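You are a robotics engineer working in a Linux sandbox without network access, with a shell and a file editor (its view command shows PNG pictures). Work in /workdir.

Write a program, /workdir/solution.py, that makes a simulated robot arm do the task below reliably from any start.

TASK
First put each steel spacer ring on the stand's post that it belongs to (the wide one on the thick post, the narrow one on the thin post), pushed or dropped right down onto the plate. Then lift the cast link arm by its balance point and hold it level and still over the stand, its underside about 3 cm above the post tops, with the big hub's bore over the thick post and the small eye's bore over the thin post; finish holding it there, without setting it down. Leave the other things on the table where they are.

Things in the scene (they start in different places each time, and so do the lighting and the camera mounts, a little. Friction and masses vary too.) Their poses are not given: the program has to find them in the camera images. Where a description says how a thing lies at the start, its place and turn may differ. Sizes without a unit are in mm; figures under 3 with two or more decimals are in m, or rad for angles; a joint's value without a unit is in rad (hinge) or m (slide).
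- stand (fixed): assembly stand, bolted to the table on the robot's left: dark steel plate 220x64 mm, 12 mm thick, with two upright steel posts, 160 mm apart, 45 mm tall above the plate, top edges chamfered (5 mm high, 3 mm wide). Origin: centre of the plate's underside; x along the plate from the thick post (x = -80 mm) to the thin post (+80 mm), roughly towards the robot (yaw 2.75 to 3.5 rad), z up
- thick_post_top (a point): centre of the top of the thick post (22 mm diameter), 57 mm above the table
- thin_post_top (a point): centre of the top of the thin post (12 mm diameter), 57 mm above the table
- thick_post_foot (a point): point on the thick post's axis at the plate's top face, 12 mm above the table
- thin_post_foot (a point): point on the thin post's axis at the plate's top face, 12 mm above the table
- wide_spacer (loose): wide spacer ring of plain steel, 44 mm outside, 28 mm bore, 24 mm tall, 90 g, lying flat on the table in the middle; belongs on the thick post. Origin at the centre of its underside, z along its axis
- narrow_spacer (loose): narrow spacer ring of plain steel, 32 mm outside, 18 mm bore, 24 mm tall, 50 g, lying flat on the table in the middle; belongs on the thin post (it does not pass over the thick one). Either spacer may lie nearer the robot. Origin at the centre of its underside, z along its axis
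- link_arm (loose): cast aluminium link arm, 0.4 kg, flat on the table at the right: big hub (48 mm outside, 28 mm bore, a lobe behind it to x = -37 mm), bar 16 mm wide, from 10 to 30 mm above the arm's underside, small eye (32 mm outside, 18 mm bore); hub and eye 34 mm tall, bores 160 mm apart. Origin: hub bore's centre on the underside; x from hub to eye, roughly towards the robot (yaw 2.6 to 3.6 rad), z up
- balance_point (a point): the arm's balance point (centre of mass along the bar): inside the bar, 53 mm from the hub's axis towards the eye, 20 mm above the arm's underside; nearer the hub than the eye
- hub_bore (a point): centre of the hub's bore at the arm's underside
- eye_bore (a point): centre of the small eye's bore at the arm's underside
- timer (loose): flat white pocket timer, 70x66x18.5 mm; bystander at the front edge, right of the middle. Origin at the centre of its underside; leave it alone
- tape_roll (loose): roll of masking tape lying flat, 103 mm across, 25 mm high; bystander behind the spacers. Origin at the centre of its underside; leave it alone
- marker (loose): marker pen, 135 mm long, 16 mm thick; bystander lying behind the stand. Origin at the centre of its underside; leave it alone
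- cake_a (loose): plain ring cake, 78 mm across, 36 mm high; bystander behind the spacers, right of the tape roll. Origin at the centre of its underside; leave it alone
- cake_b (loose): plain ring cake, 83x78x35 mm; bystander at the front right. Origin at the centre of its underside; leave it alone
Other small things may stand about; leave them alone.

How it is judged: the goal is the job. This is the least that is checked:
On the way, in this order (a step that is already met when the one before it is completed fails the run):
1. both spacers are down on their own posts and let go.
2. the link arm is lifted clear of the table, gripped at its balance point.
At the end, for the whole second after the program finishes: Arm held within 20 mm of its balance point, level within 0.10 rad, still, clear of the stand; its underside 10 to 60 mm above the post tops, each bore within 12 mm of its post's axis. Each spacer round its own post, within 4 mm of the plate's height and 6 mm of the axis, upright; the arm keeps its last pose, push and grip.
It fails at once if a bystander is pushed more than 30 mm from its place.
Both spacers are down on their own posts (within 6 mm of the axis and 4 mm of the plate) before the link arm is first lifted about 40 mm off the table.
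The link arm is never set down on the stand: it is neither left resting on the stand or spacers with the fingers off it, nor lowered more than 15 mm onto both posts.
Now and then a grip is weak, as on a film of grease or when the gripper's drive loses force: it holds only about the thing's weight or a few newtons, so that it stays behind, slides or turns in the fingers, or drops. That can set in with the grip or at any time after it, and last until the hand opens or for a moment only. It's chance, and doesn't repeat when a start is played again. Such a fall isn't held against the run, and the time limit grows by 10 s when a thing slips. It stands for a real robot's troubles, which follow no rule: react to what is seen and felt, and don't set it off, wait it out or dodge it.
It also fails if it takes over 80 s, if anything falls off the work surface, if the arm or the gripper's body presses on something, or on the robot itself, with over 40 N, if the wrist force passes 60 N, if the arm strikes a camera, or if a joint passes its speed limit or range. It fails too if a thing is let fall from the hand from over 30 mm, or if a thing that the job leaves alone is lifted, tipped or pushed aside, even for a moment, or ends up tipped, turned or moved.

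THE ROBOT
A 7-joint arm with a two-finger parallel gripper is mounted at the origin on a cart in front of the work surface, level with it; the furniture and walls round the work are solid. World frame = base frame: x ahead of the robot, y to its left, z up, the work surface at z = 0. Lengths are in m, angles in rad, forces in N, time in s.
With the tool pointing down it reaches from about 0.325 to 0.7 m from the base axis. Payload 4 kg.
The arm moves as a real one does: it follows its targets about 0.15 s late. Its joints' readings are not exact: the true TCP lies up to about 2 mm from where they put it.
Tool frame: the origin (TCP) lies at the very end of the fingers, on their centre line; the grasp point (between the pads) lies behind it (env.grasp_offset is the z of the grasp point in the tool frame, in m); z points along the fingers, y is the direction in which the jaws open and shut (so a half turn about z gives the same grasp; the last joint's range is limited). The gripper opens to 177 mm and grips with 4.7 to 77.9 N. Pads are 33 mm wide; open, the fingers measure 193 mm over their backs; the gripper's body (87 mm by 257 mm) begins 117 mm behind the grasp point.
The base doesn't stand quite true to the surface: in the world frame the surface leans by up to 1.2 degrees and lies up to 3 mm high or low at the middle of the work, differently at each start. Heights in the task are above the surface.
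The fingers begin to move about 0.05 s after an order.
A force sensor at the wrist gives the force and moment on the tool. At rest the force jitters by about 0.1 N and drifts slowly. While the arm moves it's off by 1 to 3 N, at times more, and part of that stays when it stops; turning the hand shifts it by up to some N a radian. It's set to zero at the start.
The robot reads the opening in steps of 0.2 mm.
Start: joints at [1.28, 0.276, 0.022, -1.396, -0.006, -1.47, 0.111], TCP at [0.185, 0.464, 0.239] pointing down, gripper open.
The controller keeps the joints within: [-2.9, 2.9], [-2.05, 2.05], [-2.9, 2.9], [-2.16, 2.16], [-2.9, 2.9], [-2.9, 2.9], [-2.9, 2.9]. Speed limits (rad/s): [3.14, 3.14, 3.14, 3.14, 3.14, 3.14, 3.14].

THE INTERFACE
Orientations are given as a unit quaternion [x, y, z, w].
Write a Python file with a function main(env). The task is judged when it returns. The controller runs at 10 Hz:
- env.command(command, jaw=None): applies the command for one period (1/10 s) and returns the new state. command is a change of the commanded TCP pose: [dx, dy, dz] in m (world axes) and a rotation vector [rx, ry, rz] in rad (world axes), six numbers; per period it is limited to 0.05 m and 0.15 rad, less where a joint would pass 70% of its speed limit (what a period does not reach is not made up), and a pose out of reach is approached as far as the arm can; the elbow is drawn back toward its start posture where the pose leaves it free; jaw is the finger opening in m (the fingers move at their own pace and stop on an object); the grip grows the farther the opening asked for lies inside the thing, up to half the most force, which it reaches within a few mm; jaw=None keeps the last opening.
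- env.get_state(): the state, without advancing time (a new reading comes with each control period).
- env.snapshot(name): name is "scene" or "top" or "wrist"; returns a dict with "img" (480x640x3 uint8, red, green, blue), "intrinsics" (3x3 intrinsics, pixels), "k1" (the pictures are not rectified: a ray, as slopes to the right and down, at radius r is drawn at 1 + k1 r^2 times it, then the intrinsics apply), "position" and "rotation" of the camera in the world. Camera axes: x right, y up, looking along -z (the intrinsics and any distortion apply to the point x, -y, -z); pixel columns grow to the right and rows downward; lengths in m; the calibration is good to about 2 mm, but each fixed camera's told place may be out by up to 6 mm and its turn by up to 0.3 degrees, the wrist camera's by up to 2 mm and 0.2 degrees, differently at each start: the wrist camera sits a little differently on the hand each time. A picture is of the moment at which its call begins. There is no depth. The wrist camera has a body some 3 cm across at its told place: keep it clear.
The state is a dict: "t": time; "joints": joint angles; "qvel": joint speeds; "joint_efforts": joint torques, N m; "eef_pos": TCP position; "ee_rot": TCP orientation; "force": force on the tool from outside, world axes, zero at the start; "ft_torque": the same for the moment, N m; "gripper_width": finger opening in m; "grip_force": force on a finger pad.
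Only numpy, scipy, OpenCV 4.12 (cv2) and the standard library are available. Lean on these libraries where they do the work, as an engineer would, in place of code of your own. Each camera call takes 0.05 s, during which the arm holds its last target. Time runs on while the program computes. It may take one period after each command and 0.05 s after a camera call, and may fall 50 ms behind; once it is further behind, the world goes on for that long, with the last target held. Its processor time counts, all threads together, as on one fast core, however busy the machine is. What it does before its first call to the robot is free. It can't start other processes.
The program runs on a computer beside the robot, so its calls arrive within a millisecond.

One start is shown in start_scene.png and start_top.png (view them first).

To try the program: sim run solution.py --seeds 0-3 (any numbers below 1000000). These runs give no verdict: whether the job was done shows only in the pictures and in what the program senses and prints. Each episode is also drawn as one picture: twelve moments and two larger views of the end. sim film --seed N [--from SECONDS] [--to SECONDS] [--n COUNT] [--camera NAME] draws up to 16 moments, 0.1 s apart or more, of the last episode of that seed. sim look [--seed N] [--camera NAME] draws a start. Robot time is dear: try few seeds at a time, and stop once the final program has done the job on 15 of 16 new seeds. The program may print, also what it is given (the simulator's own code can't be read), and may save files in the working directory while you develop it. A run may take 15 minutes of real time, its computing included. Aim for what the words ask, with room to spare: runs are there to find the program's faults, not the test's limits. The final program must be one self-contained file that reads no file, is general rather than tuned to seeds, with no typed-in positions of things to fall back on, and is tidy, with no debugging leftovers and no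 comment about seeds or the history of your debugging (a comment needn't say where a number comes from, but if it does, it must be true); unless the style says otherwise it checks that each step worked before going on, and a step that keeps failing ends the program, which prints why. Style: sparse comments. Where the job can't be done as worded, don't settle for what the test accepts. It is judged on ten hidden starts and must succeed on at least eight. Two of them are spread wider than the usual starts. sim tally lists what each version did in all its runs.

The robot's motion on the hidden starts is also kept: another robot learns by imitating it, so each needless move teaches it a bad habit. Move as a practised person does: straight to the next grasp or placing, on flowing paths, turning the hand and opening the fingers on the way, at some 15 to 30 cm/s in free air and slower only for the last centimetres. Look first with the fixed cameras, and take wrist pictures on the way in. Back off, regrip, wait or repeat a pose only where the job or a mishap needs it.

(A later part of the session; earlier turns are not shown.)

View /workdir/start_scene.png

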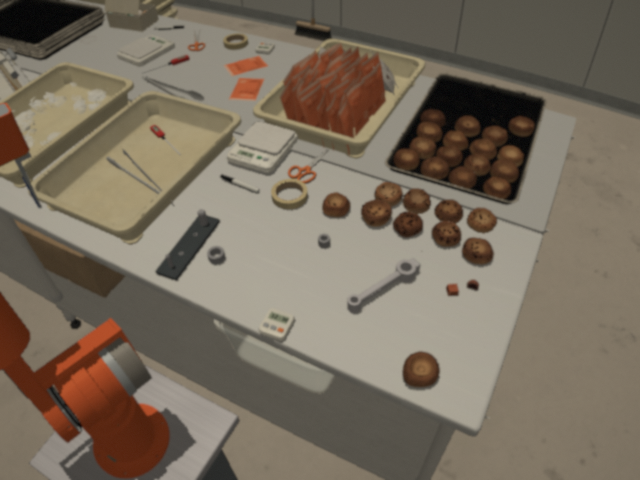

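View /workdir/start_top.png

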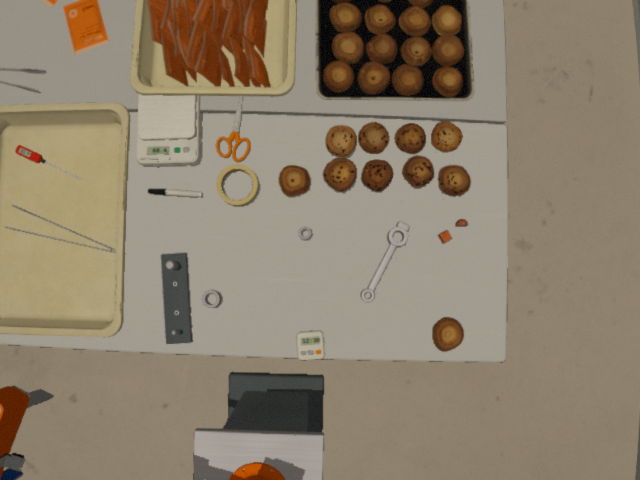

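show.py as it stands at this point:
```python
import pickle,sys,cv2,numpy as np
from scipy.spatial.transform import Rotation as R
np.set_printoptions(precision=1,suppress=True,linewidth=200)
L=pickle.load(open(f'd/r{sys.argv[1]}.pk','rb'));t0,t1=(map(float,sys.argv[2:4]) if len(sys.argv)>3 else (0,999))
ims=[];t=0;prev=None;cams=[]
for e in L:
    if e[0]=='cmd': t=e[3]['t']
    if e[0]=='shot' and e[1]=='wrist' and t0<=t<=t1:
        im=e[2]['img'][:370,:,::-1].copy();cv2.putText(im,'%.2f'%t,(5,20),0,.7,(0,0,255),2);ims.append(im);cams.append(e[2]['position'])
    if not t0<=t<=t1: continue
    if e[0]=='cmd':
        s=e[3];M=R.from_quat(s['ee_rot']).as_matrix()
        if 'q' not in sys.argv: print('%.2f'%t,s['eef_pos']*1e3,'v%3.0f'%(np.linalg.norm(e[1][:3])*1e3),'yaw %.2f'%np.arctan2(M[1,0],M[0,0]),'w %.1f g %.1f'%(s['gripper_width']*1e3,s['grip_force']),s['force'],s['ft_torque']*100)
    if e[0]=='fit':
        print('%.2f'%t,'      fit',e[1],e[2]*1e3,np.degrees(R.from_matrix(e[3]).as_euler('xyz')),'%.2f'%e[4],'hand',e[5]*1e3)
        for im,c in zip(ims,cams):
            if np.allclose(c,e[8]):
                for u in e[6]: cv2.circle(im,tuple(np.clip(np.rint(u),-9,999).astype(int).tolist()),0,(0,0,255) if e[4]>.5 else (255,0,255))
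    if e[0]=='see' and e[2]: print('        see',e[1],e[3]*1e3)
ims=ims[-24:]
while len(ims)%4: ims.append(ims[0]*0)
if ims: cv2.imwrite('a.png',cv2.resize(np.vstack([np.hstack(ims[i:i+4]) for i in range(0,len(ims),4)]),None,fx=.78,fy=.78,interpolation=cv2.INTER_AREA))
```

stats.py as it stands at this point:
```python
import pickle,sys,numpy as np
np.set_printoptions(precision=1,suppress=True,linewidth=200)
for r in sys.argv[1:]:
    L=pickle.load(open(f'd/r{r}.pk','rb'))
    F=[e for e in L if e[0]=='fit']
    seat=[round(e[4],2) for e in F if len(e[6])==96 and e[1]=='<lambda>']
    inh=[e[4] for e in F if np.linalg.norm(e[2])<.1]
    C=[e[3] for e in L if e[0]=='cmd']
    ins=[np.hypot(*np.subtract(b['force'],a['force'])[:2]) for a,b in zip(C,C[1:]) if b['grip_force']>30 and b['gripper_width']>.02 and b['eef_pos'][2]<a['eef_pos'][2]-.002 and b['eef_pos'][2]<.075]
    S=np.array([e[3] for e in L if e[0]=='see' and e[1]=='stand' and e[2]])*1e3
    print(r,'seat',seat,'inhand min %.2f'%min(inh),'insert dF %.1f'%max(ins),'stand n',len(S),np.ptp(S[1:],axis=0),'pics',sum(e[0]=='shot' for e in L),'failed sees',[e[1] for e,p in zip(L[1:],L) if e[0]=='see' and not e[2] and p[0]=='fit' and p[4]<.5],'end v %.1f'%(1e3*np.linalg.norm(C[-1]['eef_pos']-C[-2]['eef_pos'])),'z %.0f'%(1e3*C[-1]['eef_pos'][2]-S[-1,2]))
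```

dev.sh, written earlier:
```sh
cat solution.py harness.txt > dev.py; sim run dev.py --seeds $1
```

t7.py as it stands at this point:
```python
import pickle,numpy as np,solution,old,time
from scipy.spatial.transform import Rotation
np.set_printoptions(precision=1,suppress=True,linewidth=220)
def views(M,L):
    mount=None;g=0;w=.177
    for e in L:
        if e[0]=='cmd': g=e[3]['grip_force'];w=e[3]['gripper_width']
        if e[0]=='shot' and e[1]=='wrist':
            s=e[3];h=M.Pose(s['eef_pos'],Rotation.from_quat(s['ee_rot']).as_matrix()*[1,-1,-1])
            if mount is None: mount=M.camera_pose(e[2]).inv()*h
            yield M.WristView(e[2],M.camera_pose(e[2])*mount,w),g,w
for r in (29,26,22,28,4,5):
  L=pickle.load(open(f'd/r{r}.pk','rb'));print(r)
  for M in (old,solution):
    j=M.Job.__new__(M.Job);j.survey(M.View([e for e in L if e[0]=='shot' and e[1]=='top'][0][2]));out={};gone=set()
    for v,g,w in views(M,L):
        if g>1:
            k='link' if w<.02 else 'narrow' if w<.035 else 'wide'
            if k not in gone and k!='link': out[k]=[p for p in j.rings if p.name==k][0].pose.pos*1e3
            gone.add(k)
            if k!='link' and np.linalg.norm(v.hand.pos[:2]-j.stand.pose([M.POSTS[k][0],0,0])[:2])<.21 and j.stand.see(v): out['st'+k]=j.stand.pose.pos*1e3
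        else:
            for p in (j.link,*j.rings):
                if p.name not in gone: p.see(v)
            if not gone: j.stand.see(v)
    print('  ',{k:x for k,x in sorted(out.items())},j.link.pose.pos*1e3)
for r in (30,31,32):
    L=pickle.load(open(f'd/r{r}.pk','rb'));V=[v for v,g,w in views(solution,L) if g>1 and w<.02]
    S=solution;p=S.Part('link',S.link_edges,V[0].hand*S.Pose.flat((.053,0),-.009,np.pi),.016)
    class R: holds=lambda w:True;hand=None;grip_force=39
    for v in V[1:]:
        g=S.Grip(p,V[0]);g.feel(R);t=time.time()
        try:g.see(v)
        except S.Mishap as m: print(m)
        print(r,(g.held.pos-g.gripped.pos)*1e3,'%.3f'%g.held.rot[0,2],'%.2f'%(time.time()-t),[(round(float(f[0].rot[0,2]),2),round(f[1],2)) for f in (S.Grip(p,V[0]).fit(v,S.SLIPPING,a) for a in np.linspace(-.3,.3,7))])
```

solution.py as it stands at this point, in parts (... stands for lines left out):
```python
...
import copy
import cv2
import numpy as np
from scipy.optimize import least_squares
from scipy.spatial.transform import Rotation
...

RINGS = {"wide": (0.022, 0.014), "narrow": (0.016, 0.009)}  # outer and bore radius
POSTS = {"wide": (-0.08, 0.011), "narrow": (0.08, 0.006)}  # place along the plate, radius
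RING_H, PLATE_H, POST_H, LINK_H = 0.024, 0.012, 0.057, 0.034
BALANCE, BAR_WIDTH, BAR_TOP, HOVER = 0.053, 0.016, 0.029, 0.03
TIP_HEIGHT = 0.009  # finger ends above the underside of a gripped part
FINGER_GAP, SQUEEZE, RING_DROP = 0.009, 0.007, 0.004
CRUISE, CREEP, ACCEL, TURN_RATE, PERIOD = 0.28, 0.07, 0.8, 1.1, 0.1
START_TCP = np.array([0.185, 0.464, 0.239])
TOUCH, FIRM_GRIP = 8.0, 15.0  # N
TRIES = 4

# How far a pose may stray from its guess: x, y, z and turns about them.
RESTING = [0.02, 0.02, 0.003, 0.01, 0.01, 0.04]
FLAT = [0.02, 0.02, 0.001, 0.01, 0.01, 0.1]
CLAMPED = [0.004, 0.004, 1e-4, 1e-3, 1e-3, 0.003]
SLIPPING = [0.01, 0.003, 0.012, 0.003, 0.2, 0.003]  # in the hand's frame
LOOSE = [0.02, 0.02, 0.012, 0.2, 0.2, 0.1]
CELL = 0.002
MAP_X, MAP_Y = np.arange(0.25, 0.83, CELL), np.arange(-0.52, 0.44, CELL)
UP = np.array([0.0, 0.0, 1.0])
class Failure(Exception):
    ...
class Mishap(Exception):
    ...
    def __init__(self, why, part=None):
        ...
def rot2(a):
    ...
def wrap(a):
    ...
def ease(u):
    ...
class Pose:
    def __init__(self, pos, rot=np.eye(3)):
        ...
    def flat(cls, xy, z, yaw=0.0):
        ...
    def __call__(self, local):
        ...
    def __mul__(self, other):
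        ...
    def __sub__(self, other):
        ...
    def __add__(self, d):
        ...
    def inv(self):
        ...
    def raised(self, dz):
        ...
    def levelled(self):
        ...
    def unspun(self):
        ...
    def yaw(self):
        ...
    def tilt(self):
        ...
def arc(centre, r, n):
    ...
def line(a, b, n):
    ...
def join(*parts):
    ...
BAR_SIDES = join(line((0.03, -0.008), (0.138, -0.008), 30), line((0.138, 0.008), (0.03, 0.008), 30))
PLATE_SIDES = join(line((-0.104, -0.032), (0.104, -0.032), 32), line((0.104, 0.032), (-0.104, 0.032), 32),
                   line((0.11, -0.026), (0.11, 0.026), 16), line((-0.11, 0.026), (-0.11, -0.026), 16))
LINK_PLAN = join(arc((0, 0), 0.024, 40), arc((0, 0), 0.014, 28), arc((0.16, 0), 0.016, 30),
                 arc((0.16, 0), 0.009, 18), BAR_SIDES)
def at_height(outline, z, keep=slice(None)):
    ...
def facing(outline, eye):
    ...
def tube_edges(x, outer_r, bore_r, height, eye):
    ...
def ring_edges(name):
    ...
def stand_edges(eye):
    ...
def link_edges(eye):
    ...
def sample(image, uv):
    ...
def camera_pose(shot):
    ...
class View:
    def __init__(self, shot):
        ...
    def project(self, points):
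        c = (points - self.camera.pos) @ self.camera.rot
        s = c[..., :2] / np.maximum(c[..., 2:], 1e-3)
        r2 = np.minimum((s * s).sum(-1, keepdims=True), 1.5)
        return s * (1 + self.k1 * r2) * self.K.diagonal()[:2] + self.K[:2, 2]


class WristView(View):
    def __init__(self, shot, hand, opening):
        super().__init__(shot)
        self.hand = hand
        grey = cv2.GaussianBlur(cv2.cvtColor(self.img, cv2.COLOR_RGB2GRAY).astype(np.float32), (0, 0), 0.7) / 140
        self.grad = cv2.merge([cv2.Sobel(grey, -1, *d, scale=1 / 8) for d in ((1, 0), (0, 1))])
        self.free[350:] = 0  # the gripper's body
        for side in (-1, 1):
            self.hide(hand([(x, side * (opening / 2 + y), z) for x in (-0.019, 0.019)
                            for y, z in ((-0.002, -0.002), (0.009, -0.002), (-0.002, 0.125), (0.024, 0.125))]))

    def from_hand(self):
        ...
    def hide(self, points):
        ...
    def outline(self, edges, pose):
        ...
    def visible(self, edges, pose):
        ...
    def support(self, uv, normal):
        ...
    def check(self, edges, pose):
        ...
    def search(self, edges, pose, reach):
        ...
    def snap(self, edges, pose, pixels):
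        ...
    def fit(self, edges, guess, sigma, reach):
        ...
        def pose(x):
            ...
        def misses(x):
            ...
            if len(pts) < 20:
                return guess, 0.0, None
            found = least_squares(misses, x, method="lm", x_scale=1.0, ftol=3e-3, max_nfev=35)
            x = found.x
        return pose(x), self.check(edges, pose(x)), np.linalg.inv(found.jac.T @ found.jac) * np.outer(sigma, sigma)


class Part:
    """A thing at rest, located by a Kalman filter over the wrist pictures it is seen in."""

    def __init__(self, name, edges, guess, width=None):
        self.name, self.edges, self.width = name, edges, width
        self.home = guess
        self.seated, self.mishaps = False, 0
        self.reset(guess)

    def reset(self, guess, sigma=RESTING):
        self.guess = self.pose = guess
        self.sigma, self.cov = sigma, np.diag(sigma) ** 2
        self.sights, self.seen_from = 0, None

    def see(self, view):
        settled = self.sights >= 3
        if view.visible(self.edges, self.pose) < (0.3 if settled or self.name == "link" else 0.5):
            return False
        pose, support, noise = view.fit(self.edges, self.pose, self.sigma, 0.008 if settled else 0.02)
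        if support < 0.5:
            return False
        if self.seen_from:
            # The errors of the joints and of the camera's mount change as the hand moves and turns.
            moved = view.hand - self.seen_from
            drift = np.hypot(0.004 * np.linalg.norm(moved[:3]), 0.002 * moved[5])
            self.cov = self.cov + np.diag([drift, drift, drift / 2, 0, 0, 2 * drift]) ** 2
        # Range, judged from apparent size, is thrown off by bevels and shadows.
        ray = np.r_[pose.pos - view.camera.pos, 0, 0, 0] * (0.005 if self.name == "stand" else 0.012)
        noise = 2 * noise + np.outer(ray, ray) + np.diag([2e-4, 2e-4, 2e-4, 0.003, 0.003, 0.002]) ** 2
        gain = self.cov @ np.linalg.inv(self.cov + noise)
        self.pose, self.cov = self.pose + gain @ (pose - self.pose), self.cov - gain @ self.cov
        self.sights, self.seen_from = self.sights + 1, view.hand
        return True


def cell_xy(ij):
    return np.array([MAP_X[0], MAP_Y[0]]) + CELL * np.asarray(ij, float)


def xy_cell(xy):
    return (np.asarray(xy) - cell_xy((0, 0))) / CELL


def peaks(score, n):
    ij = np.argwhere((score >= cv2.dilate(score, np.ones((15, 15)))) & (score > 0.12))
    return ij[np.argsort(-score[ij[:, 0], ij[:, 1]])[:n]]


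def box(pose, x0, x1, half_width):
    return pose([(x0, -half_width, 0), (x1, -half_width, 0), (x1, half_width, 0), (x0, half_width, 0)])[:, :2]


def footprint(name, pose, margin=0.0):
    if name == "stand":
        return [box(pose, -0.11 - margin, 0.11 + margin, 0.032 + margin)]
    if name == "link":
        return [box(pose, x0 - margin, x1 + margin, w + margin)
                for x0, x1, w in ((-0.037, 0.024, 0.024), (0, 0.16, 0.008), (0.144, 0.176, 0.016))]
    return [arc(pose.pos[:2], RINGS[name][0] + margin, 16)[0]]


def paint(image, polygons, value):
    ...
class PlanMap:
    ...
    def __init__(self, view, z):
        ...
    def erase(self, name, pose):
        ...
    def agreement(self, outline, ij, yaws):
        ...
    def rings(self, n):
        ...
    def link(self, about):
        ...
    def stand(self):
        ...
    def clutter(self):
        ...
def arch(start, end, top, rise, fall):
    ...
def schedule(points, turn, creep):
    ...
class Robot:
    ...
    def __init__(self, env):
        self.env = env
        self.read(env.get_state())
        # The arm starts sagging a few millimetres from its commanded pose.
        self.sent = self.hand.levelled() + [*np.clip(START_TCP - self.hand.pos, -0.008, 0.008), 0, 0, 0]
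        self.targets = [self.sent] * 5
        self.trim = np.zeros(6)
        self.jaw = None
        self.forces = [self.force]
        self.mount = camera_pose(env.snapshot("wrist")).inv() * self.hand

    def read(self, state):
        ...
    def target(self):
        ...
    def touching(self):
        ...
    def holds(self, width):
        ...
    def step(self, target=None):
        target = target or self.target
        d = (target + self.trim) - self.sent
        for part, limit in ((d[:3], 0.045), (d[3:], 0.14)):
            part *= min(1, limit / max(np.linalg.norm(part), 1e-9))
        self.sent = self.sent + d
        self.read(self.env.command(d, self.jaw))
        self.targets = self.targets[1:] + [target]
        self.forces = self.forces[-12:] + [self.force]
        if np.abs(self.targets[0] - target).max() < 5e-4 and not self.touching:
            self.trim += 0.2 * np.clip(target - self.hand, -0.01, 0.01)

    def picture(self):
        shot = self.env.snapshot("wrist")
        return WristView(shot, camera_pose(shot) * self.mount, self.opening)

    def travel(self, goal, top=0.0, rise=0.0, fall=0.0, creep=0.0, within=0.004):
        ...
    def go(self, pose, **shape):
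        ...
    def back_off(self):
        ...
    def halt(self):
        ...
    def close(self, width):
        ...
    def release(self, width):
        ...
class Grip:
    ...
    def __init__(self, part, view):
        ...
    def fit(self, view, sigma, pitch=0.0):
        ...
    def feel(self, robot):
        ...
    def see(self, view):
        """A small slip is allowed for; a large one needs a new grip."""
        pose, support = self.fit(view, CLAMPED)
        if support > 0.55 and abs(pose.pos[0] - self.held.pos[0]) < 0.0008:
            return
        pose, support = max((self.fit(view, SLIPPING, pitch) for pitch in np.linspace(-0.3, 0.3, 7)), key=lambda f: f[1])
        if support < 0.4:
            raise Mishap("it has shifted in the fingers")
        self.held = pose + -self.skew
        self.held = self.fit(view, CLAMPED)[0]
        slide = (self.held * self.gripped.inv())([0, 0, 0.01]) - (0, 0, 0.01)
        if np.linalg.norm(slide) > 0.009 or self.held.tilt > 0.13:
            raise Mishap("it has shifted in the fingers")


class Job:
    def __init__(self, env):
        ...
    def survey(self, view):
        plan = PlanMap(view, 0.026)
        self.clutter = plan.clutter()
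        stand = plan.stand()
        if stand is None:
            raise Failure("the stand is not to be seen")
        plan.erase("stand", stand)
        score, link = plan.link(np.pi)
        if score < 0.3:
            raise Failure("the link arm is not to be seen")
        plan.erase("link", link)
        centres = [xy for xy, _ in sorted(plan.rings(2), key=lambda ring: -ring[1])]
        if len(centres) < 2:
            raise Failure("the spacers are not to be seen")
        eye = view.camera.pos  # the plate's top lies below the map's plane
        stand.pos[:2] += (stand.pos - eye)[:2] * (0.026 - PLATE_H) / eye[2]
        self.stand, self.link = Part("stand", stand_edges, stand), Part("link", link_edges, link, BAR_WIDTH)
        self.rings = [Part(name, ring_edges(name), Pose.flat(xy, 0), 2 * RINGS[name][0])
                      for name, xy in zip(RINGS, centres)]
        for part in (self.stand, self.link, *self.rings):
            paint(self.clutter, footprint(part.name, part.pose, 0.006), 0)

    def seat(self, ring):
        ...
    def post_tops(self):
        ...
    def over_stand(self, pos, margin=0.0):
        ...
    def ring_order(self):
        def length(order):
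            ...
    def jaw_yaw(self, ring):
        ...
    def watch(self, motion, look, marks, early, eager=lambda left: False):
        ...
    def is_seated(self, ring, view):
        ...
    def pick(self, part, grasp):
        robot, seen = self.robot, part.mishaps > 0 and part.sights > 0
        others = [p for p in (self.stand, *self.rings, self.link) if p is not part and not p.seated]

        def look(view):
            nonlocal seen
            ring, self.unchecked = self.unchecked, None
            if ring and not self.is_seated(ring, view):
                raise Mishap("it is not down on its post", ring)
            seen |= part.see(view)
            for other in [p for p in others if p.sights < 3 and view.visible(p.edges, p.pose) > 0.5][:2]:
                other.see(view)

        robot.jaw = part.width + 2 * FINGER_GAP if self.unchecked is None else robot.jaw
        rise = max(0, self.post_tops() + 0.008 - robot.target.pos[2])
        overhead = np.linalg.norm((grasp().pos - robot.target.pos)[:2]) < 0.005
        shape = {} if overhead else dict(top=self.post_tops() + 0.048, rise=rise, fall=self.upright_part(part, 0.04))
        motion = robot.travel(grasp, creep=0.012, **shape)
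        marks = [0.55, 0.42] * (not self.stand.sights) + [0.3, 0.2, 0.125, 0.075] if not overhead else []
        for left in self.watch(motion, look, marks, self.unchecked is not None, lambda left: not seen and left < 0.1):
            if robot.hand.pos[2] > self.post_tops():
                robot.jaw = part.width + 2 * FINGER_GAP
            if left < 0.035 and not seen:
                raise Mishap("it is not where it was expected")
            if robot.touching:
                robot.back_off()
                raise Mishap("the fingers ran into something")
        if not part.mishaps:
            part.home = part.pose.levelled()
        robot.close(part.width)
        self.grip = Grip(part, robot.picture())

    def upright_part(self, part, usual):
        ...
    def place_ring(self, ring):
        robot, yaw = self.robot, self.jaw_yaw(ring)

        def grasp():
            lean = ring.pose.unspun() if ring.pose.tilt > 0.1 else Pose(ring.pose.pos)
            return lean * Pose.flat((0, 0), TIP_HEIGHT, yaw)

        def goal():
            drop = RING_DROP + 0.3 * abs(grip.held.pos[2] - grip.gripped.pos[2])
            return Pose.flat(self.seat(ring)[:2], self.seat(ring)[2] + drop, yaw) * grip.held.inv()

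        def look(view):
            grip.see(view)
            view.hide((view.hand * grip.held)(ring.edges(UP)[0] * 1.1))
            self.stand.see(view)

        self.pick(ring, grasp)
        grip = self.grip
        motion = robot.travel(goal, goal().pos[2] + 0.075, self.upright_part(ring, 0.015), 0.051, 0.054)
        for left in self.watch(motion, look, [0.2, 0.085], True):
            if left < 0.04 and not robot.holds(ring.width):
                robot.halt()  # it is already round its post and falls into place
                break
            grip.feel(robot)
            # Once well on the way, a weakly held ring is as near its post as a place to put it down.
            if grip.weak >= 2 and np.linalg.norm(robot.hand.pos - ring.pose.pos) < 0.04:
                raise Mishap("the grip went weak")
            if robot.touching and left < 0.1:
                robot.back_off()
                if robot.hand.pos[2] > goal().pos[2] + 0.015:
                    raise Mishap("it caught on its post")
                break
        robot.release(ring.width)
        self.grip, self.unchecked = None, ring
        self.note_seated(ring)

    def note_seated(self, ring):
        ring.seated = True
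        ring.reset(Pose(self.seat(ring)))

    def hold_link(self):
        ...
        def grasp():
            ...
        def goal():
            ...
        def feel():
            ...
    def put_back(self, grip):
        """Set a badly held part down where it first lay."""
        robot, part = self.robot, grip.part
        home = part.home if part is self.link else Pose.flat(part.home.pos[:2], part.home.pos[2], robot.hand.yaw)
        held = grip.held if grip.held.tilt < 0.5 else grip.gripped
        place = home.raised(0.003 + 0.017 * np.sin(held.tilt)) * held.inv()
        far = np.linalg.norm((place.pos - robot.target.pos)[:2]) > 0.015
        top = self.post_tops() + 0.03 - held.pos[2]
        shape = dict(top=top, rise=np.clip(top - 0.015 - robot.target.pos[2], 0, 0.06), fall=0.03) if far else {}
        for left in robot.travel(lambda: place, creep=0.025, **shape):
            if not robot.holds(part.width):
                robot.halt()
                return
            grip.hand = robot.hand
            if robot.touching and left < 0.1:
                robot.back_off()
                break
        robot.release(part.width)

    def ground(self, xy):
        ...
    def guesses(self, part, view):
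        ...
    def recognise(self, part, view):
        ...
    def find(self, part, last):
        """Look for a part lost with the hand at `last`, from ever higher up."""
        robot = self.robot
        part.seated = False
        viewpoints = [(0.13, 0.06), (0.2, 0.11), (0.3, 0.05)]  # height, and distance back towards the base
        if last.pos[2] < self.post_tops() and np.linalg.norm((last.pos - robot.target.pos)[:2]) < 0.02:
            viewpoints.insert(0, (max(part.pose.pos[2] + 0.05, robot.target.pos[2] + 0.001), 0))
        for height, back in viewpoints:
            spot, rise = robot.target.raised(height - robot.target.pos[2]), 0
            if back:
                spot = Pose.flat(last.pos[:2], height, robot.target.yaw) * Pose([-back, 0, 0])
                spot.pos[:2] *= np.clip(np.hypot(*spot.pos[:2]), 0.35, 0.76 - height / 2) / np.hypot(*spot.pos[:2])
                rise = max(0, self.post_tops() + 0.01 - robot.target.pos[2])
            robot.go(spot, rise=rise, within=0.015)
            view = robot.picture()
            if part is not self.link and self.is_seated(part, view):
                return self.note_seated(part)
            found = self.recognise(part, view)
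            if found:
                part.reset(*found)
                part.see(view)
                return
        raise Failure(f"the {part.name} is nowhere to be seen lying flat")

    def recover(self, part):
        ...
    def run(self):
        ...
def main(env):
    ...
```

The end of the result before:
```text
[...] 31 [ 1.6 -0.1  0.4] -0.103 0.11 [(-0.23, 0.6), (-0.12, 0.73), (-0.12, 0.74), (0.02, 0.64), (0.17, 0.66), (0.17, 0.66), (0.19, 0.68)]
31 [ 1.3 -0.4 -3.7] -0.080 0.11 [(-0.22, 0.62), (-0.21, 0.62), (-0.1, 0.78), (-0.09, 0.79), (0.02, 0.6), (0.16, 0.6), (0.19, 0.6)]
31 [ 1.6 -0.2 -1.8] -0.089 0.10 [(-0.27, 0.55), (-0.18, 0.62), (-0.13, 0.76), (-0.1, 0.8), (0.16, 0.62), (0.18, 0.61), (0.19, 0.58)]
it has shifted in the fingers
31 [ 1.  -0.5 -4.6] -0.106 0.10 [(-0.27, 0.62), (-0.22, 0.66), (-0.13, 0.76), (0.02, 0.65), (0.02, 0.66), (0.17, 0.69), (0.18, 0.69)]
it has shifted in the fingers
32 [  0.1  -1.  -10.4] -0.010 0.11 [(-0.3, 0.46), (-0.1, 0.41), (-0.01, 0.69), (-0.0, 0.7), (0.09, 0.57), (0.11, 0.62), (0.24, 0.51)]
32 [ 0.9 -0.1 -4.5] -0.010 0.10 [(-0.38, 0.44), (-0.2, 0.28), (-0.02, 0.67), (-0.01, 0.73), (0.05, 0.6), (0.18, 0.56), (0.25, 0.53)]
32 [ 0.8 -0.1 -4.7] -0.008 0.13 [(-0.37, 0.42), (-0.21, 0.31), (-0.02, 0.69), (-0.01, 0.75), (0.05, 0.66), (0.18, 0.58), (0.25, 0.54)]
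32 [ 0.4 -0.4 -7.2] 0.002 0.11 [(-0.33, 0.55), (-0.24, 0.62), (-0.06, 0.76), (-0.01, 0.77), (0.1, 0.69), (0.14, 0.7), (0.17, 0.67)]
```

```bash
cd /workdir; python3 - <<'E'
s=open('solution.py').read()
def rep(a,b):
    global s
    assert s.count(a)==1,a
    s=s.replace(a,b)
rep("or self.held.tilt > 0.13:",'or self.held.tilt > (0.045 if self.part.name == "link" else 0.13):')
rep("top = self.post_tops() + 0.03 - held.pos[2]","top = self.post_tops() + 0.03 + 0.1 * held.tilt - held.pos[2]")
open('solution.py','w').write(s)
E
cat > t8.py <<'E'
exec(open('t7.py').read().split("for r in (29")[0])
M=solution
for r in (29,5):
  L=pickle.load(open(f'd/r{r}.pk','rb'))
  j=M.Job.__new__(M.Job);j.survey(M.View([e for e in L if e[0]=='shot' and e[1]=='top'][0][2]));p=j.link;print(p.pose.pos*1e3,np.degrees(p.pose.yaw));ims=[]
  for v,g,w in views(M,L):
    if g>1 and w<.02: print('grip',(v.hand*M.Pose([.053,0,0])).pos*1e3,np.degrees(v.hand.yaw));break
    if g<1 and v.visible(p.edges,p.pose)>.3:
        q,sc,C=v.fit(p.edges,p.pose,p.sigma,.02);ok=p.see(v)
        print(v.hand.pos*1e3,'%.2f'%v.visible(p.edges,q),q.pos*1e3,'%.1f %.2f'%(np.degrees(q.yaw),sc),np.sqrt(np.diag(C))*1e3,ok,p.pose.pos*1e3,'%.1f'%np.degrees(p.pose.yaw))
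E
python3 t8.py; python3 show.py 29 12 16 q
```

View /workdir/a.png

```text
[ 514. -360.    0.] 135.24999999999997
[475.9 -54.3 115.7] 0.49 [ 517.2 -366.6   -2.5] 136.5 0.70 [1.3 1.7 2.3 8.8 8.2 8.7] True [ 517.5 -365.    -0.6] 136.4
[490.  -73.9 105.3] 0.59 [ 516.7 -369.3   -1.3] 136.7 0.68 [0.7 0.8 1.2 7.9 8.9 6.3] True [ 516.6 -368.9   -1.3] 136.6
[ 484.4 -186.9  104.9] 1.00 [ 518.7 -366.3   -1.3] 136.8 0.58 [0.3 0.3 0.8 7.8 7.4 3.8] True [ 518.8 -364.9    2.5] 136.8
[ 481.1 -245.1  104.9] 0.58 [ 520.1 -367.1    1.9] 136.2 0.57 [0.3 0.5 1.6 7.9 8.4 3.5] True [ 519.3 -366.6    0.6] 136.5
[ 479.6 -313.3   90.6] 0.67 [ 520.1 -368.2    1.4] 135.9 0.59 [0.3 0.2 1.6 7.2 7.9 2.5] True [ 519.7 -367.6   -0.7] 136.3
grip [ 520.7 -363.    13.6] -43.80002456412555
[ 680. -204.    0.] 172.25000000000003
[505.2   8.2 104.2] 0.64 [ 681.5 -201.8    1. ] 172.1 0.84 [0.3 0.8 1.1 7.5 7.5 5.9] True [ 681.4 -202.4    0.2] 171.8
[540.6 -43.1  85.6] 0.81 [ 681.6 -201.8    0.9] 172.1 0.82 [0.2 0.4 0.5 5.4 6.9 4.5] True [ 681.6 -202.3    0.2] 171.9
[638.5 -46.7 104.8] 0.63 [ 681.5 -203.6   -2.2] 172.3 0.76 [0.3 0.8 1.3 6.4 7.9 4.8] True [ 681.5 -202.6    0. ] 172.1
[ 633.8 -102.7  106.6] 0.55 [ 681.5 -203.1   -2.1] 172.2 0.65 [0.3 0.5 1.3 6.4 7.5 4.4] True [ 681.6 -202.6   -0.1] 172.1
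[ 630.5 -174.2   90.9] 0.53 [ 681.8 -202.1    1.2] 172.9 0.66 [0.2 0.2 1.4 6.8 7.  2.9] True [ 681.7 -202.4    0.1] 172.4
[ 601.2 -191.6  123.8] 0.84 [ 679.4 -199.3    3.2] 172.6 0.60 [0.2 0.2 1.1 6.9 7.4 1.7] True [ 680.6 -200.8    1.5] 172.4
[ 595.9 -192.8  128.7] 0.90 [ 679.4 -199.     3.5] 172.7 0.66 [0.2 0.2 1.  7.  7.  1.6] True [ 680.2 -200.2    2. ] 172.4
[ 620.  -193.1   95. ] 0.63 [ 679.3 -199.5    4.3] 171.6 0.60 [0.2 0.2 1.3 7.4 7.  2.4] True [ 679.8 -199.8    2.4] 172.3
grip [ 675.3 -197.8   34.5] -7.441365149382538
12.50       fit <lambda> [497.2 109.2   9.6] [ 0. -0. -0.] 0.77 hand [  0.2   2.  -38.6]
13.45       fit link_edges [ 516.1 -370.    -2.4] [  0.4   0.2 136.7] 0.68 hand [ 172.4 -242.  -107.8]
        see link [ 515.5 -370.8   -3.4]
13.90       fit link_edges [ 518.7 -366.4   -1.7] [  0.1   0.4 136.9] 0.59 hand [ 136.7 -121.1 -106.8]
        see link [ 518.6 -366.4   -1.3]
14.15       fit link_edges [ 519.9 -368.    -0.5] [  0.3   0.3 136.2] 0.57 hand [ 109.5  -67.7 -105.5]
        see link [ 519.2 -367.5   -1.7]
14.50       fit link_edges [ 520.2 -362.3    1.1] [  0.6  -0.2 136.6] 0.63 hand [ 62.9  -7.9 -89.7]
        see link [ 520.7 -362.5    4.5]
15.35       fit link_edges [52.9  1.4 -9.1] [  -0.   -0. -180.] 0.71 hand [52.9  1.4 -9.1]
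15.35       fit link_edges [ 52.3   1.2 -14.3] [   0.1   -2.1 -180. ] 0.75 hand [ 52.3   1.2 -14.3]
15.80       fit link_edges [52.9  1.3 -9.1] [  -0.   -0. -180.] 0.72 hand [52.9  1.3 -9.1]
```

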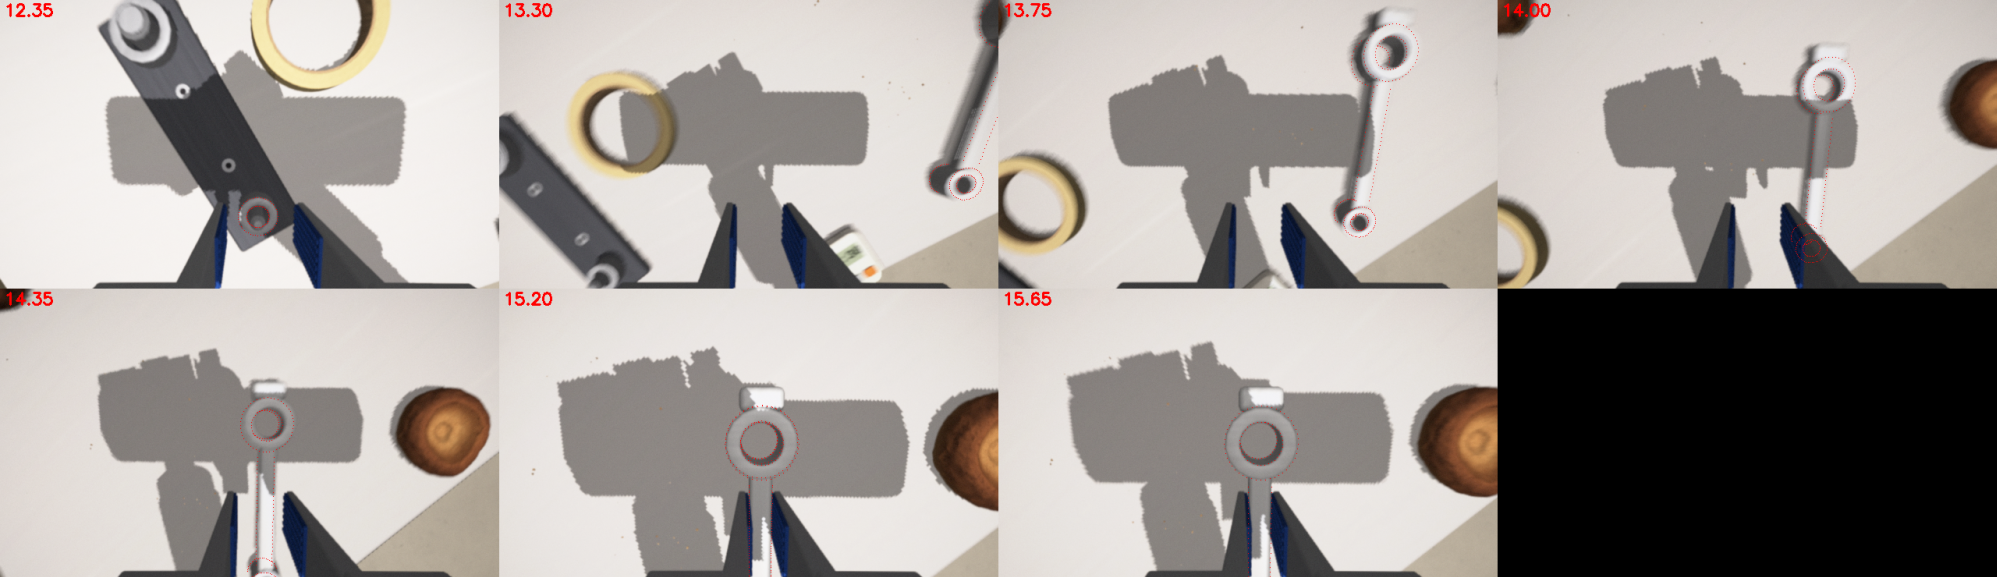

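```bash
cd /workdir; cat > t9.py <<'E'
exec(open('t7.py').read().split("for r in (29")[0])
import cv2
M=solution
L=pickle.load(open(f'd/r29.pk','rb'));V=[x for x in views(M,L)]
k=[i for i,(v,g,w) in enumerate(V) if g>1 and w<.02][0];ims=[]
for i in (k-2,k-1):
  for y in (-.3682,-.3623):
    v=V[i][0];q,sc,_=v.fit(M.link_edges,M.Pose.flat((.5201,y),.001,np.radians(136.2)),M.RESTING,.002);print(q.pos,sc)
    im=cv2.resize(v.img,None,fx=4,fy=4,interpolation=cv2.INTER_CUBIC);uv=v.outline(M.link_edges,q)[1]
    for u in uv: cv2.circle(im,tuple(np.rint(u*4+1.5).astype(int).tolist()),1,(255,0,0),-1)
    c=int(uv[0,0]*4);r=int(uv[0,1]*4);ims.append(im[r-350:r+450,c-220:c+220,::-1])
cv2.imwrite('a.png',np.hstack(ims))
# exposure lag: stand position error against camera velocity
for r in list(range(4,33)):
    L=pickle.load(open(f'd/r{r}.pk','rb'));T=[e[3]['t'] for e in L if e[0]=='cmd'];P=np.array([e[3]['eef_pos'] for e in L if e[0]=='cmd'])
    j=M.Job.__new__(M.Job);j.survey(M.View([e for e in L if e[0]=='shot' and e[1]=='top'][0][2]))
    ts=[e[3]['t']-.05 for e in L if e[0]=='shot' and e[1]=='wrist'];A=[];b=[]
    p=j.stand.pose
    for (v,g,w),t in zip(views(M,L),ts):
        if v.visible(M.stand_edges,p)<.55 or (g>1 and w<.02): continue
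        q,sc,_=v.fit(M.stand_edges,p,M.RESTING,.016)
        if sc<.6: continue
        i=np.argmin(abs(np.array(T)-t));vel=(P[i]-P[i-1])/(T[i]-T[i-1]);d=q.pos-v.camera.pos
        for a in (0,1): A.append([a==0,a==1,d[a]/d[2],vel[a]]);b.append(q.pos[a]-q.pos[2]*d[a]/d[2])
    A=np.array(A,float);x,res=np.linalg.lstsq(A,b)[:2];print(r,len(b)//2,'lag ms %.1f rms %.2f  z %.1f'%(x[3]*1e3,1e3*np.sqrt(res[0]/len(b)),-x[2]*1e3),'top brightness',int(np.median([e for e in L if e[0]=='shot' and e[1]=='top'][0][2]['img'][200:330,200:400])))
E
python3 t9.py
```

View /workdir/a.png

```text
[ 0.5 -0.4  0. ] 0.5646877652946871
[ 0.5 -0.4 -0. ] 0.4932386044245861
[ 0.5 -0.4  0. ] 0.5919851561395756
[ 0.5 -0.4  0. ] 0.6241912458687909
4 16 lag ms 3.7 rms 0.81  z 4.0 top brightness 152
5 13 lag ms -0.7 rms 0.45  z -0.9 top brightness 150
6 12 lag ms 2.2 rms 1.28  z 5.1 top brightness 143
7 13 lag ms -1.0 rms 0.29  z 0.4 top brightness 161
8 16 lag ms -0.6 rms 0.77  z 6.0 top brightness 141
9 12 lag ms -0.8 rms 0.61  z 2.0 top brightness 154
10 12 lag ms 4.0 rms 0.27  z -0.5 top brightness 156
11 13 lag ms 4.2 rms 0.84  z 0.5 top brightness 157
12 11 lag ms -0.6 rms 0.42  z 4.0 top brightness 150
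13 14 lag ms -1.7 rms 0.60  z -3.1 top brightness 157
14 28 lag ms -1.4 rms 0.82  z 3.5 top brightness 156
15 19 lag ms 9.8 rms 0.51  z -4.1 top brightness 144
16 21 lag ms -0.8 rms 1.63  z 5.6 top brightness 135
17 22 lag ms -0.9 rms 0.49  z -2.1 top brightness 158
18 21 lag ms -0.0 rms 0.28  z 1.8 top brightness 157
19 30 lag ms 12.0 rms 1.19  z 1.3 top brightness 159
20 26 lag ms 10.9 rms 1.13  z 2.3 top brightness 147
21 38 lag ms 6.2 rms 0.54  z 1.9 top brightness 145
22 10 lag ms -1.3 rms 0.36  z 1.7 top brightness 150
23 9 lag ms 0.0 rms 0.61  z 0.7 top brightness 137
24 13 lag ms -0.1 rms 0.35  z -1.2 top brightness 138
25 10 lag ms -0.4 rms 0.24  z -2.9 top brightness 161
26 7 lag ms -5.3 rms 0.66  z 3.6 top brightness 147
27 6 lag ms -0.5 rms 0.77  z 4.4 top brightness 144
28 9 lag ms -0.7 rms 1.01  z 1.4 top brightness 155
29 8 lag ms 15.4 rms 1.15  z -7.9 top brightness 150
30 14 lag ms -0.5 rms 0.27  z 3.8 top brightness 153
31 8 lag ms -1.9 rms 0.59  z 1.0 top brightness 157
32 8 lag ms 10.3 rms 1.67  z -4.1 top brightness 150
```

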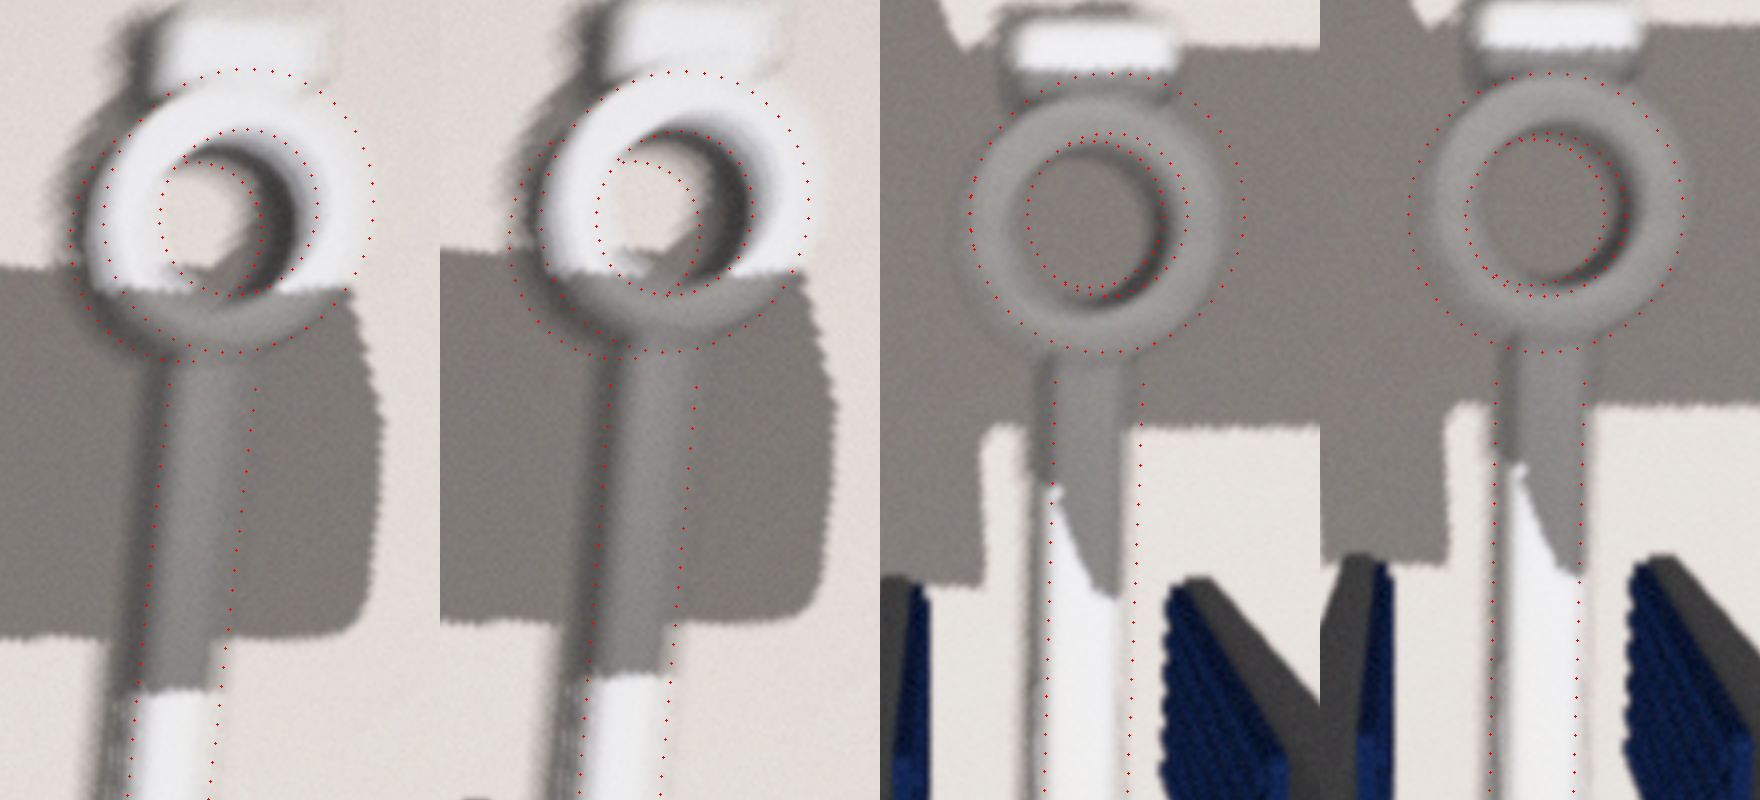

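```bash
cd /workdir; python3 - <<'E'
s=open('solution.py').read()
def rep(a,b):
    global s
    assert s.count(a)==1,a
    s=s.replace(a,b)
def between(a,b,new):
    global s
    i=s.index(a);j=s.index(b,i);s=s[:i]+new+s[j:]
between("class Part:","def cell_xy",'''class Part:
    def __init__(self, name, edges, pose, width=None):
        self.name, self.edges, self.width = name, edges, width
        self.pose = self.guess = self.home = pose
        self.sigma, self.sights, self.seen_from = RESTING, 0, None
        self.seated, self.mishaps = False, 0


class Scene:
    """A Kalman filter over the resting parts' poses and the time by which a blurred wrist picture lags."""

    def __init__(self, parts):
        self.rows = {part: slice(1 + 6 * i, 7 + 6 * i) for i, part in enumerate(parts)}
        self.lag = 0.003
        self.cov = np.diag([0.007] + RESTING * len(parts)) ** 2

    def reset(self, part, pose, sigma=RESTING):
        part.pose = part.guess = pose
        part.sigma, part.sights, part.seen_from = sigma, 0, None
        rows = self.rows[part]
        self.cov[rows] = self.cov[:, rows] = 0
        self.cov[rows, rows] = np.diag(sigma) ** 2

    def see(self, part, view):
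        rows, settled = self.rows[part], part.sights >= 3
        if view.visible(part.edges, part.pose) < (0.3 if settled or part.name == "link" else 0.5):
            return False
        smear = view.velocity + np.r_[np.cross(view.velocity[3:], part.pose.pos - view.hand.pos), 0, 0, 0]
        expected = part.pose + self.lag * smear
        pose, support, noise = view.fit(part.edges, expected, part.sigma, 0.01 if settled else 0.02)
        if support < 0.47:
            return False
        if part.seen_from:
            # The errors of the joints and of the camera's mount change as the hand moves and turns.
            moved = view.hand - part.seen_from
            drift = np.hypot(0.004 * np.linalg.norm(moved[:3]), 0.002 * moved[5])
            self.cov[rows, rows] += np.diag([drift, drift, drift / 2, 0, 0, 2 * drift]) ** 2
        # Bevels and shadows spoil the range, which comes from apparent size; blur spoils the place along the motion.
        rough = 1 if part.name == "stand" else 2.5
        ray = np.r_[pose.pos - view.camera.pos, 0, 0, 0] * 0.005 * rough
        blur = smear * (0.001 + 0.2 * abs(self.lag)) * rough
        noise = 2 * noise + np.outer(ray, ray) + np.outer(blur, blur) + np.diag([2e-4] * 3 + [0.003] * 3) ** 2
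        model = np.zeros((6, len(self.cov)))
        model[:, 0], model[:, rows] = smear, np.eye(6)
        gain = self.cov @ model.T @ np.linalg.inv(model @ self.cov @ model.T + noise)
        change = gain @ (pose - expected)
        self.cov -= gain @ model @ self.cov
        self.lag += change[0]
        for other, its_rows in self.rows.items():
            other.pose = other.pose + change[its_rows]
        part.sights, part.seen_from = part.sights + 1, view.hand
        return True


''')
rep("def __init__(self, shot, hand, opening):","def __init__(self, shot, hand, velocity, opening):")
rep("        self.hand = hand\n        grey","        self.hand, self.velocity = hand, velocity\n        grey")
rep("        return WristView(shot, camera_pose(shot) * self.mount, self.opening)","        velocity = (self.target - self.hand_before) / (PERIOD + ARM_LAG)\n        return WristView(shot, camera_pose(shot) * self.mount, velocity, self.opening)")
rep("        self.sent = self.sent + d\n","        self.sent, self.hand_before = self.sent + d, self.hand\n")
rep("        self.trim = np.zeros(6)\n","        self.hand_before, self.trim = self.hand, np.zeros(6)\n")
rep("CRUISE, CREEP, ACCEL, TURN_RATE, PERIOD = 0.28, 0.07, 0.8, 1.1, 0.1","CRUISE, CREEP, ACCEL, TURN_RATE = 0.28, 0.07, 0.8, 1.1\nPERIOD, ARM_LAG = 0.1, 0.15")
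rep("        for part in (self.stand, self.link, *self.rings):\n            paint(","        self.scene = Scene([self.stand, self.link, *self.rings])\n        for part in self.scene.rows:\n            paint(")
rep("seen |= part.see(view)","seen |= self.scene.see(part, view)")
rep("other.see(view)","self.scene.see(other, view)")
rep("self.stand.see(view)","self.scene.see(self.stand, view)")
rep("ring.reset(Pose(self.seat(ring)))","self.scene.reset(ring, Pose(self.seat(ring)))")
rep("part.reset(*found)\n                part.see(view)","self.scene.reset(part, *found)\n                self.scene.see(part, view)")
rep("[0.3, 0.2, 0.125, 0.075] if","[0.3, 0.2, 0.115, 0.052] if")
rep("[0.2, 0.085], True)","[0.2, 0.075], True)")
open('solution.py','w').write(s)
h=open('harness.txt').read()
h=h.replace("_see=Part.see","_see=Scene.see").replace("def see(self,v):","def see(self,p,v):").replace("_see(self,v); LOG.append(('see',self.name,r,self.pose.pos.copy()))","_see(self,p,v); LOG.append(('see',p.name,r,p.pose.pos.copy()))").replace("Part.see=see","Scene.see=see")
h=h.replace("    print(f,","    if JOB: print('lag %.1f'%(JOB[0].scene.lag*1e3),'z',[round(float(p.pos[2])*1e3,1) for p in [JOB[0].stand.pose]+[q.home for q in (*JOB[0].rings,JOB[0].link)]])\n    print(f,")
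open('harness.txt','w').write(h)
E
sed -i 's/for p in (j.stand/for p in (j.stand/' t1.py
sh dev.sh 26 | grep -v drawn;sh dev.sh 29-31 | grep -v drawn; sh dev.sh 11 | grep -v drawn; sh dev.sh 15| grep -v drawn; ls d | wc -l; python3 stats.py $(seq 33 38); python3 show.py 33 q | grep -v 'fit <lambda> \[ *-\?[0-9]\.'
```

```text
seed 26: ran (19.69 s, 0.09 s of it while the program computed)
  peaks (forces smoothed over 0.04 s; joint_speed as a share of its limit): {'wrist_N': 8.23, 'joint_speed': 0.28}
  printed:
    Both spacers are on their posts and the link arm is held over the stand.
    lag 12.1 z [-5.1, -0.5, -1.6, 2.0]
    /workdir/d/r33.pk t 18.4 grip 39 w 0.0158 [ 0.   0.2 -3.7]
1 run
seed 29: ran (21.32 s, 0.07 s of it while the program computed)
  peaks (forces smoothed over 0.04 s; joint_speed as a share of its limit): {'wrist_N': 7.98, 'joint_speed': 0.23}
  printed:
    Both spacers are on their posts and the link arm is held over the stand.
    lag 7.8 z [-5.3, 0.4, 0.7, 4.5]
    /workdir/d/r35.pk t 20.0 grip 39 w 0.0158 [-0.  -3.  -4.6]
seed 30: ran (19.62 s, 0.12 s of it while the program computed)
  peaks (forces smoothed over 0.04 s; joint_speed as a share of its limit): {'wrist_N': 9.83, 'joint_speed': 0.29}
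  printed:
    Both spacers are on their posts and the link arm is held over the stand.
    lag 6.8 z [-5.1, -3.2, -3.6, 0.1]
    /workdir/d/r36.pk t 18.3 grip 39 w 0.0158 [ 0.9 -0.1 -3.8]
seed 31: ran (20.9 s, 0.1 s of it while the program computed)
  peaks (forces smoothed over 0.04 s; joint_speed as a share of its limit): {'wrist_N': 9.39, 'joint_speed': 0.21}
  printed:
    Both spacers are on their posts and the link arm is held over the stand.
    lag 0.9 z [2.1, -0.3, 3.6, -0.9]
    /workdir/d/r34.pk t 19.6 grip 39 w 0.0158 [ 0.2 -1.5 -4.9]
3 run
seed 11: ran (24.61 s, 0.21 s of it while the program computed)
  peaks (forces smoothed over 0.04 s; joint_speed as a share of its limit): {'wrist_N': 9.83, 'joint_speed': 0.33}
  printed:
    wide: the grip went weak
    narrow: the grip went weak
    Both spacers are on their posts and the link arm is held over the stand.
    lag 8.6 z [-5.4, -3.1, -1.1, -1.2]
    /workdir/d/r37.pk t 23.3 grip 39 w 0.0158 [-0.6  0.4 -4.1]
1 run
seed 15: ran (22.51 s, 0.11 s of it while the program computed)
  peaks (forces smoothed over 0.04 s; joint_speed as a share of its limit): {'wrist_N': 9.7, 'joint_speed': 0.26}
  printed:
    wide: the grip went weak
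    Both spacers are on their posts and the link arm is held over the stand.
    lag 10.5 z [0.8, -1.4, -2.6, -0.3]
    /workdir/d/r38.pk t 21.2 grip 39 w 0.0158 [ 0.1 -1.3 -4.1]
1 run
39
33 seat [0.86, 0.72] inhand min 0.63 insert dF 1.6 stand n 7 [0.9 3.9 1.9] pics 30 failed sees [] end v 0.2 z 95
34 seat [0.8, 0.81] inhand min 0.69 insert dF 1.2 stand n 7 [1.6 3.6 1.3] pics 30 failed sees [] end v 0.2 z 96
35 seat [0.77, 0.79] inhand min 0.55 insert dF 1.7 stand n 7 [0.9 1.8 1.6] pics 31 failed sees [] end v 0.8 z 96
36 seat [0.8, 0.86] inhand min 0.72 insert dF 1.3 stand n 8 [3.1 3.  3.3] pics 30 failed sees [] end v 0.7 z 96
37 seat [0.0, 0.9, 0.0, 0.85] inhand min 0.76 insert dF 1.1 stand n 8 [1.5 1.7 4.4] pics 32 failed sees [] end v 0.3 z 93
38 seat [0.8, 0.0, 0.79] inhand min 0.73 insert dF 1.5 stand n 9 [3.1 3.6 3.7] pics 32 failed sees [] end v 0.3 z 96
1.79       fit stand_edges [575.9 119.5  -3.9] [  -0.2   -0.2 -171.9] 0.82 hand [ 137.3 -222.4 -184.3]
        see stand [575.  121.8  -1.6]
2.24       fit <lambda> [ 506.9 -111.4   -2. ] [ 0.3  0.1 -0.1] 0.70 hand [  43.  -257.7 -157.6]
        see wide [ 506.8 -109.2   -0.3]
2.24       fit stand_edges [577.4 117.7  -2.8] [  -0.2   -0.1 -172.3] 0.82 hand [ 184.4  -64.2 -158.5]
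        see stand [576.4 120.4  -3.4]
2.69       fit <lambda> [ 510.  -109.2   -1.7] [-0.   0.1 -0.1] 0.78 hand [  65.7 -134.5 -135.2]
        see wide [ 509.  -105.5   -1.3]
2.69       fit stand_edges [580.  117.1  -1. ] [  -0.    -0.5 -171.1] 0.86 hand [ 150.5   86.7 -134.7]
        see stand [576.3 124.3  -3. ]
3.04       fit <lambda> [ 511.2 -107.8   -3.3] [ 0.3 -0.1  0. ] 0.60 hand [  39.7  -54.1 -119.3]
        see wide [ 508.9 -103.7   -0.8]
3.39       fit <lambda> [ 509.6 -104.4   -5.3] [-0.1 -0.2  0.3] 0.75 hand [  3.2  -4.7 -80.8]
        see wide [ 508.8 -103.2   -0.5]
5.34       fit stand_edges [578.  122.4  -3.1] [   0.1    0.  -172.1] 0.92 hand [-10.4 115.1 -99.8]
        see stand [577.3 121.5  -3.8]
5.79       fit stand_edges [577.3 124.1  -5.8] [   0.1    0.1 -172.6] 0.79 hand [ -58.9   23.2 -100. ]
        see stand [576.8 121.2  -3.7]
7.54       fit <lambda> [656.2 132.7   8. ] [ 0. -0.  0.] 0.86 hand [  1.7   1.5 -37. ]
7.54       fit <lambda> [712.6 -20.3  -6.5] [-0.  -0.1  0. ] 0.83 hand [  73.8 -144.8  -51.5]
        see narrow [712.6 -17.4  -2.8]
7.89       fit <lambda> [712.8 -18.   -2.3] [-0.2  0.1 -0.2] 0.77 hand [  65.2 -124.5  -92. ]
        see narrow [712.7 -17.1  -2.7]
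8.24       fit <lambda> [711.9 -16.9  -6.1] [-0.2 -0.1 -0.4] 0.59 hand [  36.4  -50.2 -106.3]
        see narrow [712.5 -16.3  -2.2]
8.59       fit <lambda> [713.1 -16.1  -6.1] [-0.3  0.  -0.1] 0.79 hand [  4.2  -5.7 -77.3]
        see narrow [712.9 -15.3  -1.6]
10.34       fit stand_edges [573.6 124.4  -6.8] [  -0.1   -0.6 -171.5] 0.76 hand [-102.    62.2 -103.2]
        see stand [576.9 121.7  -4.1]
10.89       fit stand_edges [576.  124.  -10.7] [  -0.1   -0.3 -172. ] 0.84 hand [  37.8   44.8 -103.8]
        see stand [577.1 122.2  -5. ]
12.54       fit <lambda> [497.6 111.4   7.3] [ 0. -0.  0.] 0.72 hand [  0.5   2.4 -37.9]
13.49       fit link_edges [ 514.8 -370.4   -0.8] [  0.2   0.2 135.8] 0.71 hand [ 176.3 -245.9 -102.7]
        see link [ 516.3 -366.9   -0.1]
13.94       fit link_edges [ 519.  -366.2   -0.2] [  0.2   0.1 136.6] 0.58 hand [ 140.8 -123.5 -102.3]
        see link [ 519.3 -364.3    0.5]
14.29       fit link_edges [ 520.1 -368.2   -0.7] [  0.3   0.2 135.9] 0.53 hand [  96.3  -48.2 -102.5]
        see link [ 520.1 -363.8    0.5]
14.64       fit link_edges [ 520.5 -362.4   -1.8] [  0.4   0.1 135.4] 0.77 hand [ 57.   -3.2 -75.3]
        see link [ 520.6 -361.5    2. ]
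15.39       fit link_edges [53.6  1.3 -8.9] [   0.    0. -180.] 0.63 hand [53.6  1.3 -8.9]
15.39       fit link_edges [ 53.2   0.9 -13.2] [   0.1   -2.2 -180. ] 0.70 hand [ 53.2   0.9 -13.2]
15.84       fit link_edges [53.7  1.3 -8.9] [   0.   -0. -180.] 0.66 hand [53.7  1.3 -8.9]
16.59       fit link_edges [53.8  1.5 -8.9] [   0.   -0. -180.] 0.71 hand [53.8  1.5 -8.9]
17.24       fit link_edges [54.   1.5 -8.9] [   0.   -0. -180.] 0.69 hand [54.   1.5 -8.9]
18.19       fit link_edges [53.8  1.1 -8.9] [  -0.   -0. -180.] 0.77 hand [53.8  1.1 -8.9]
```

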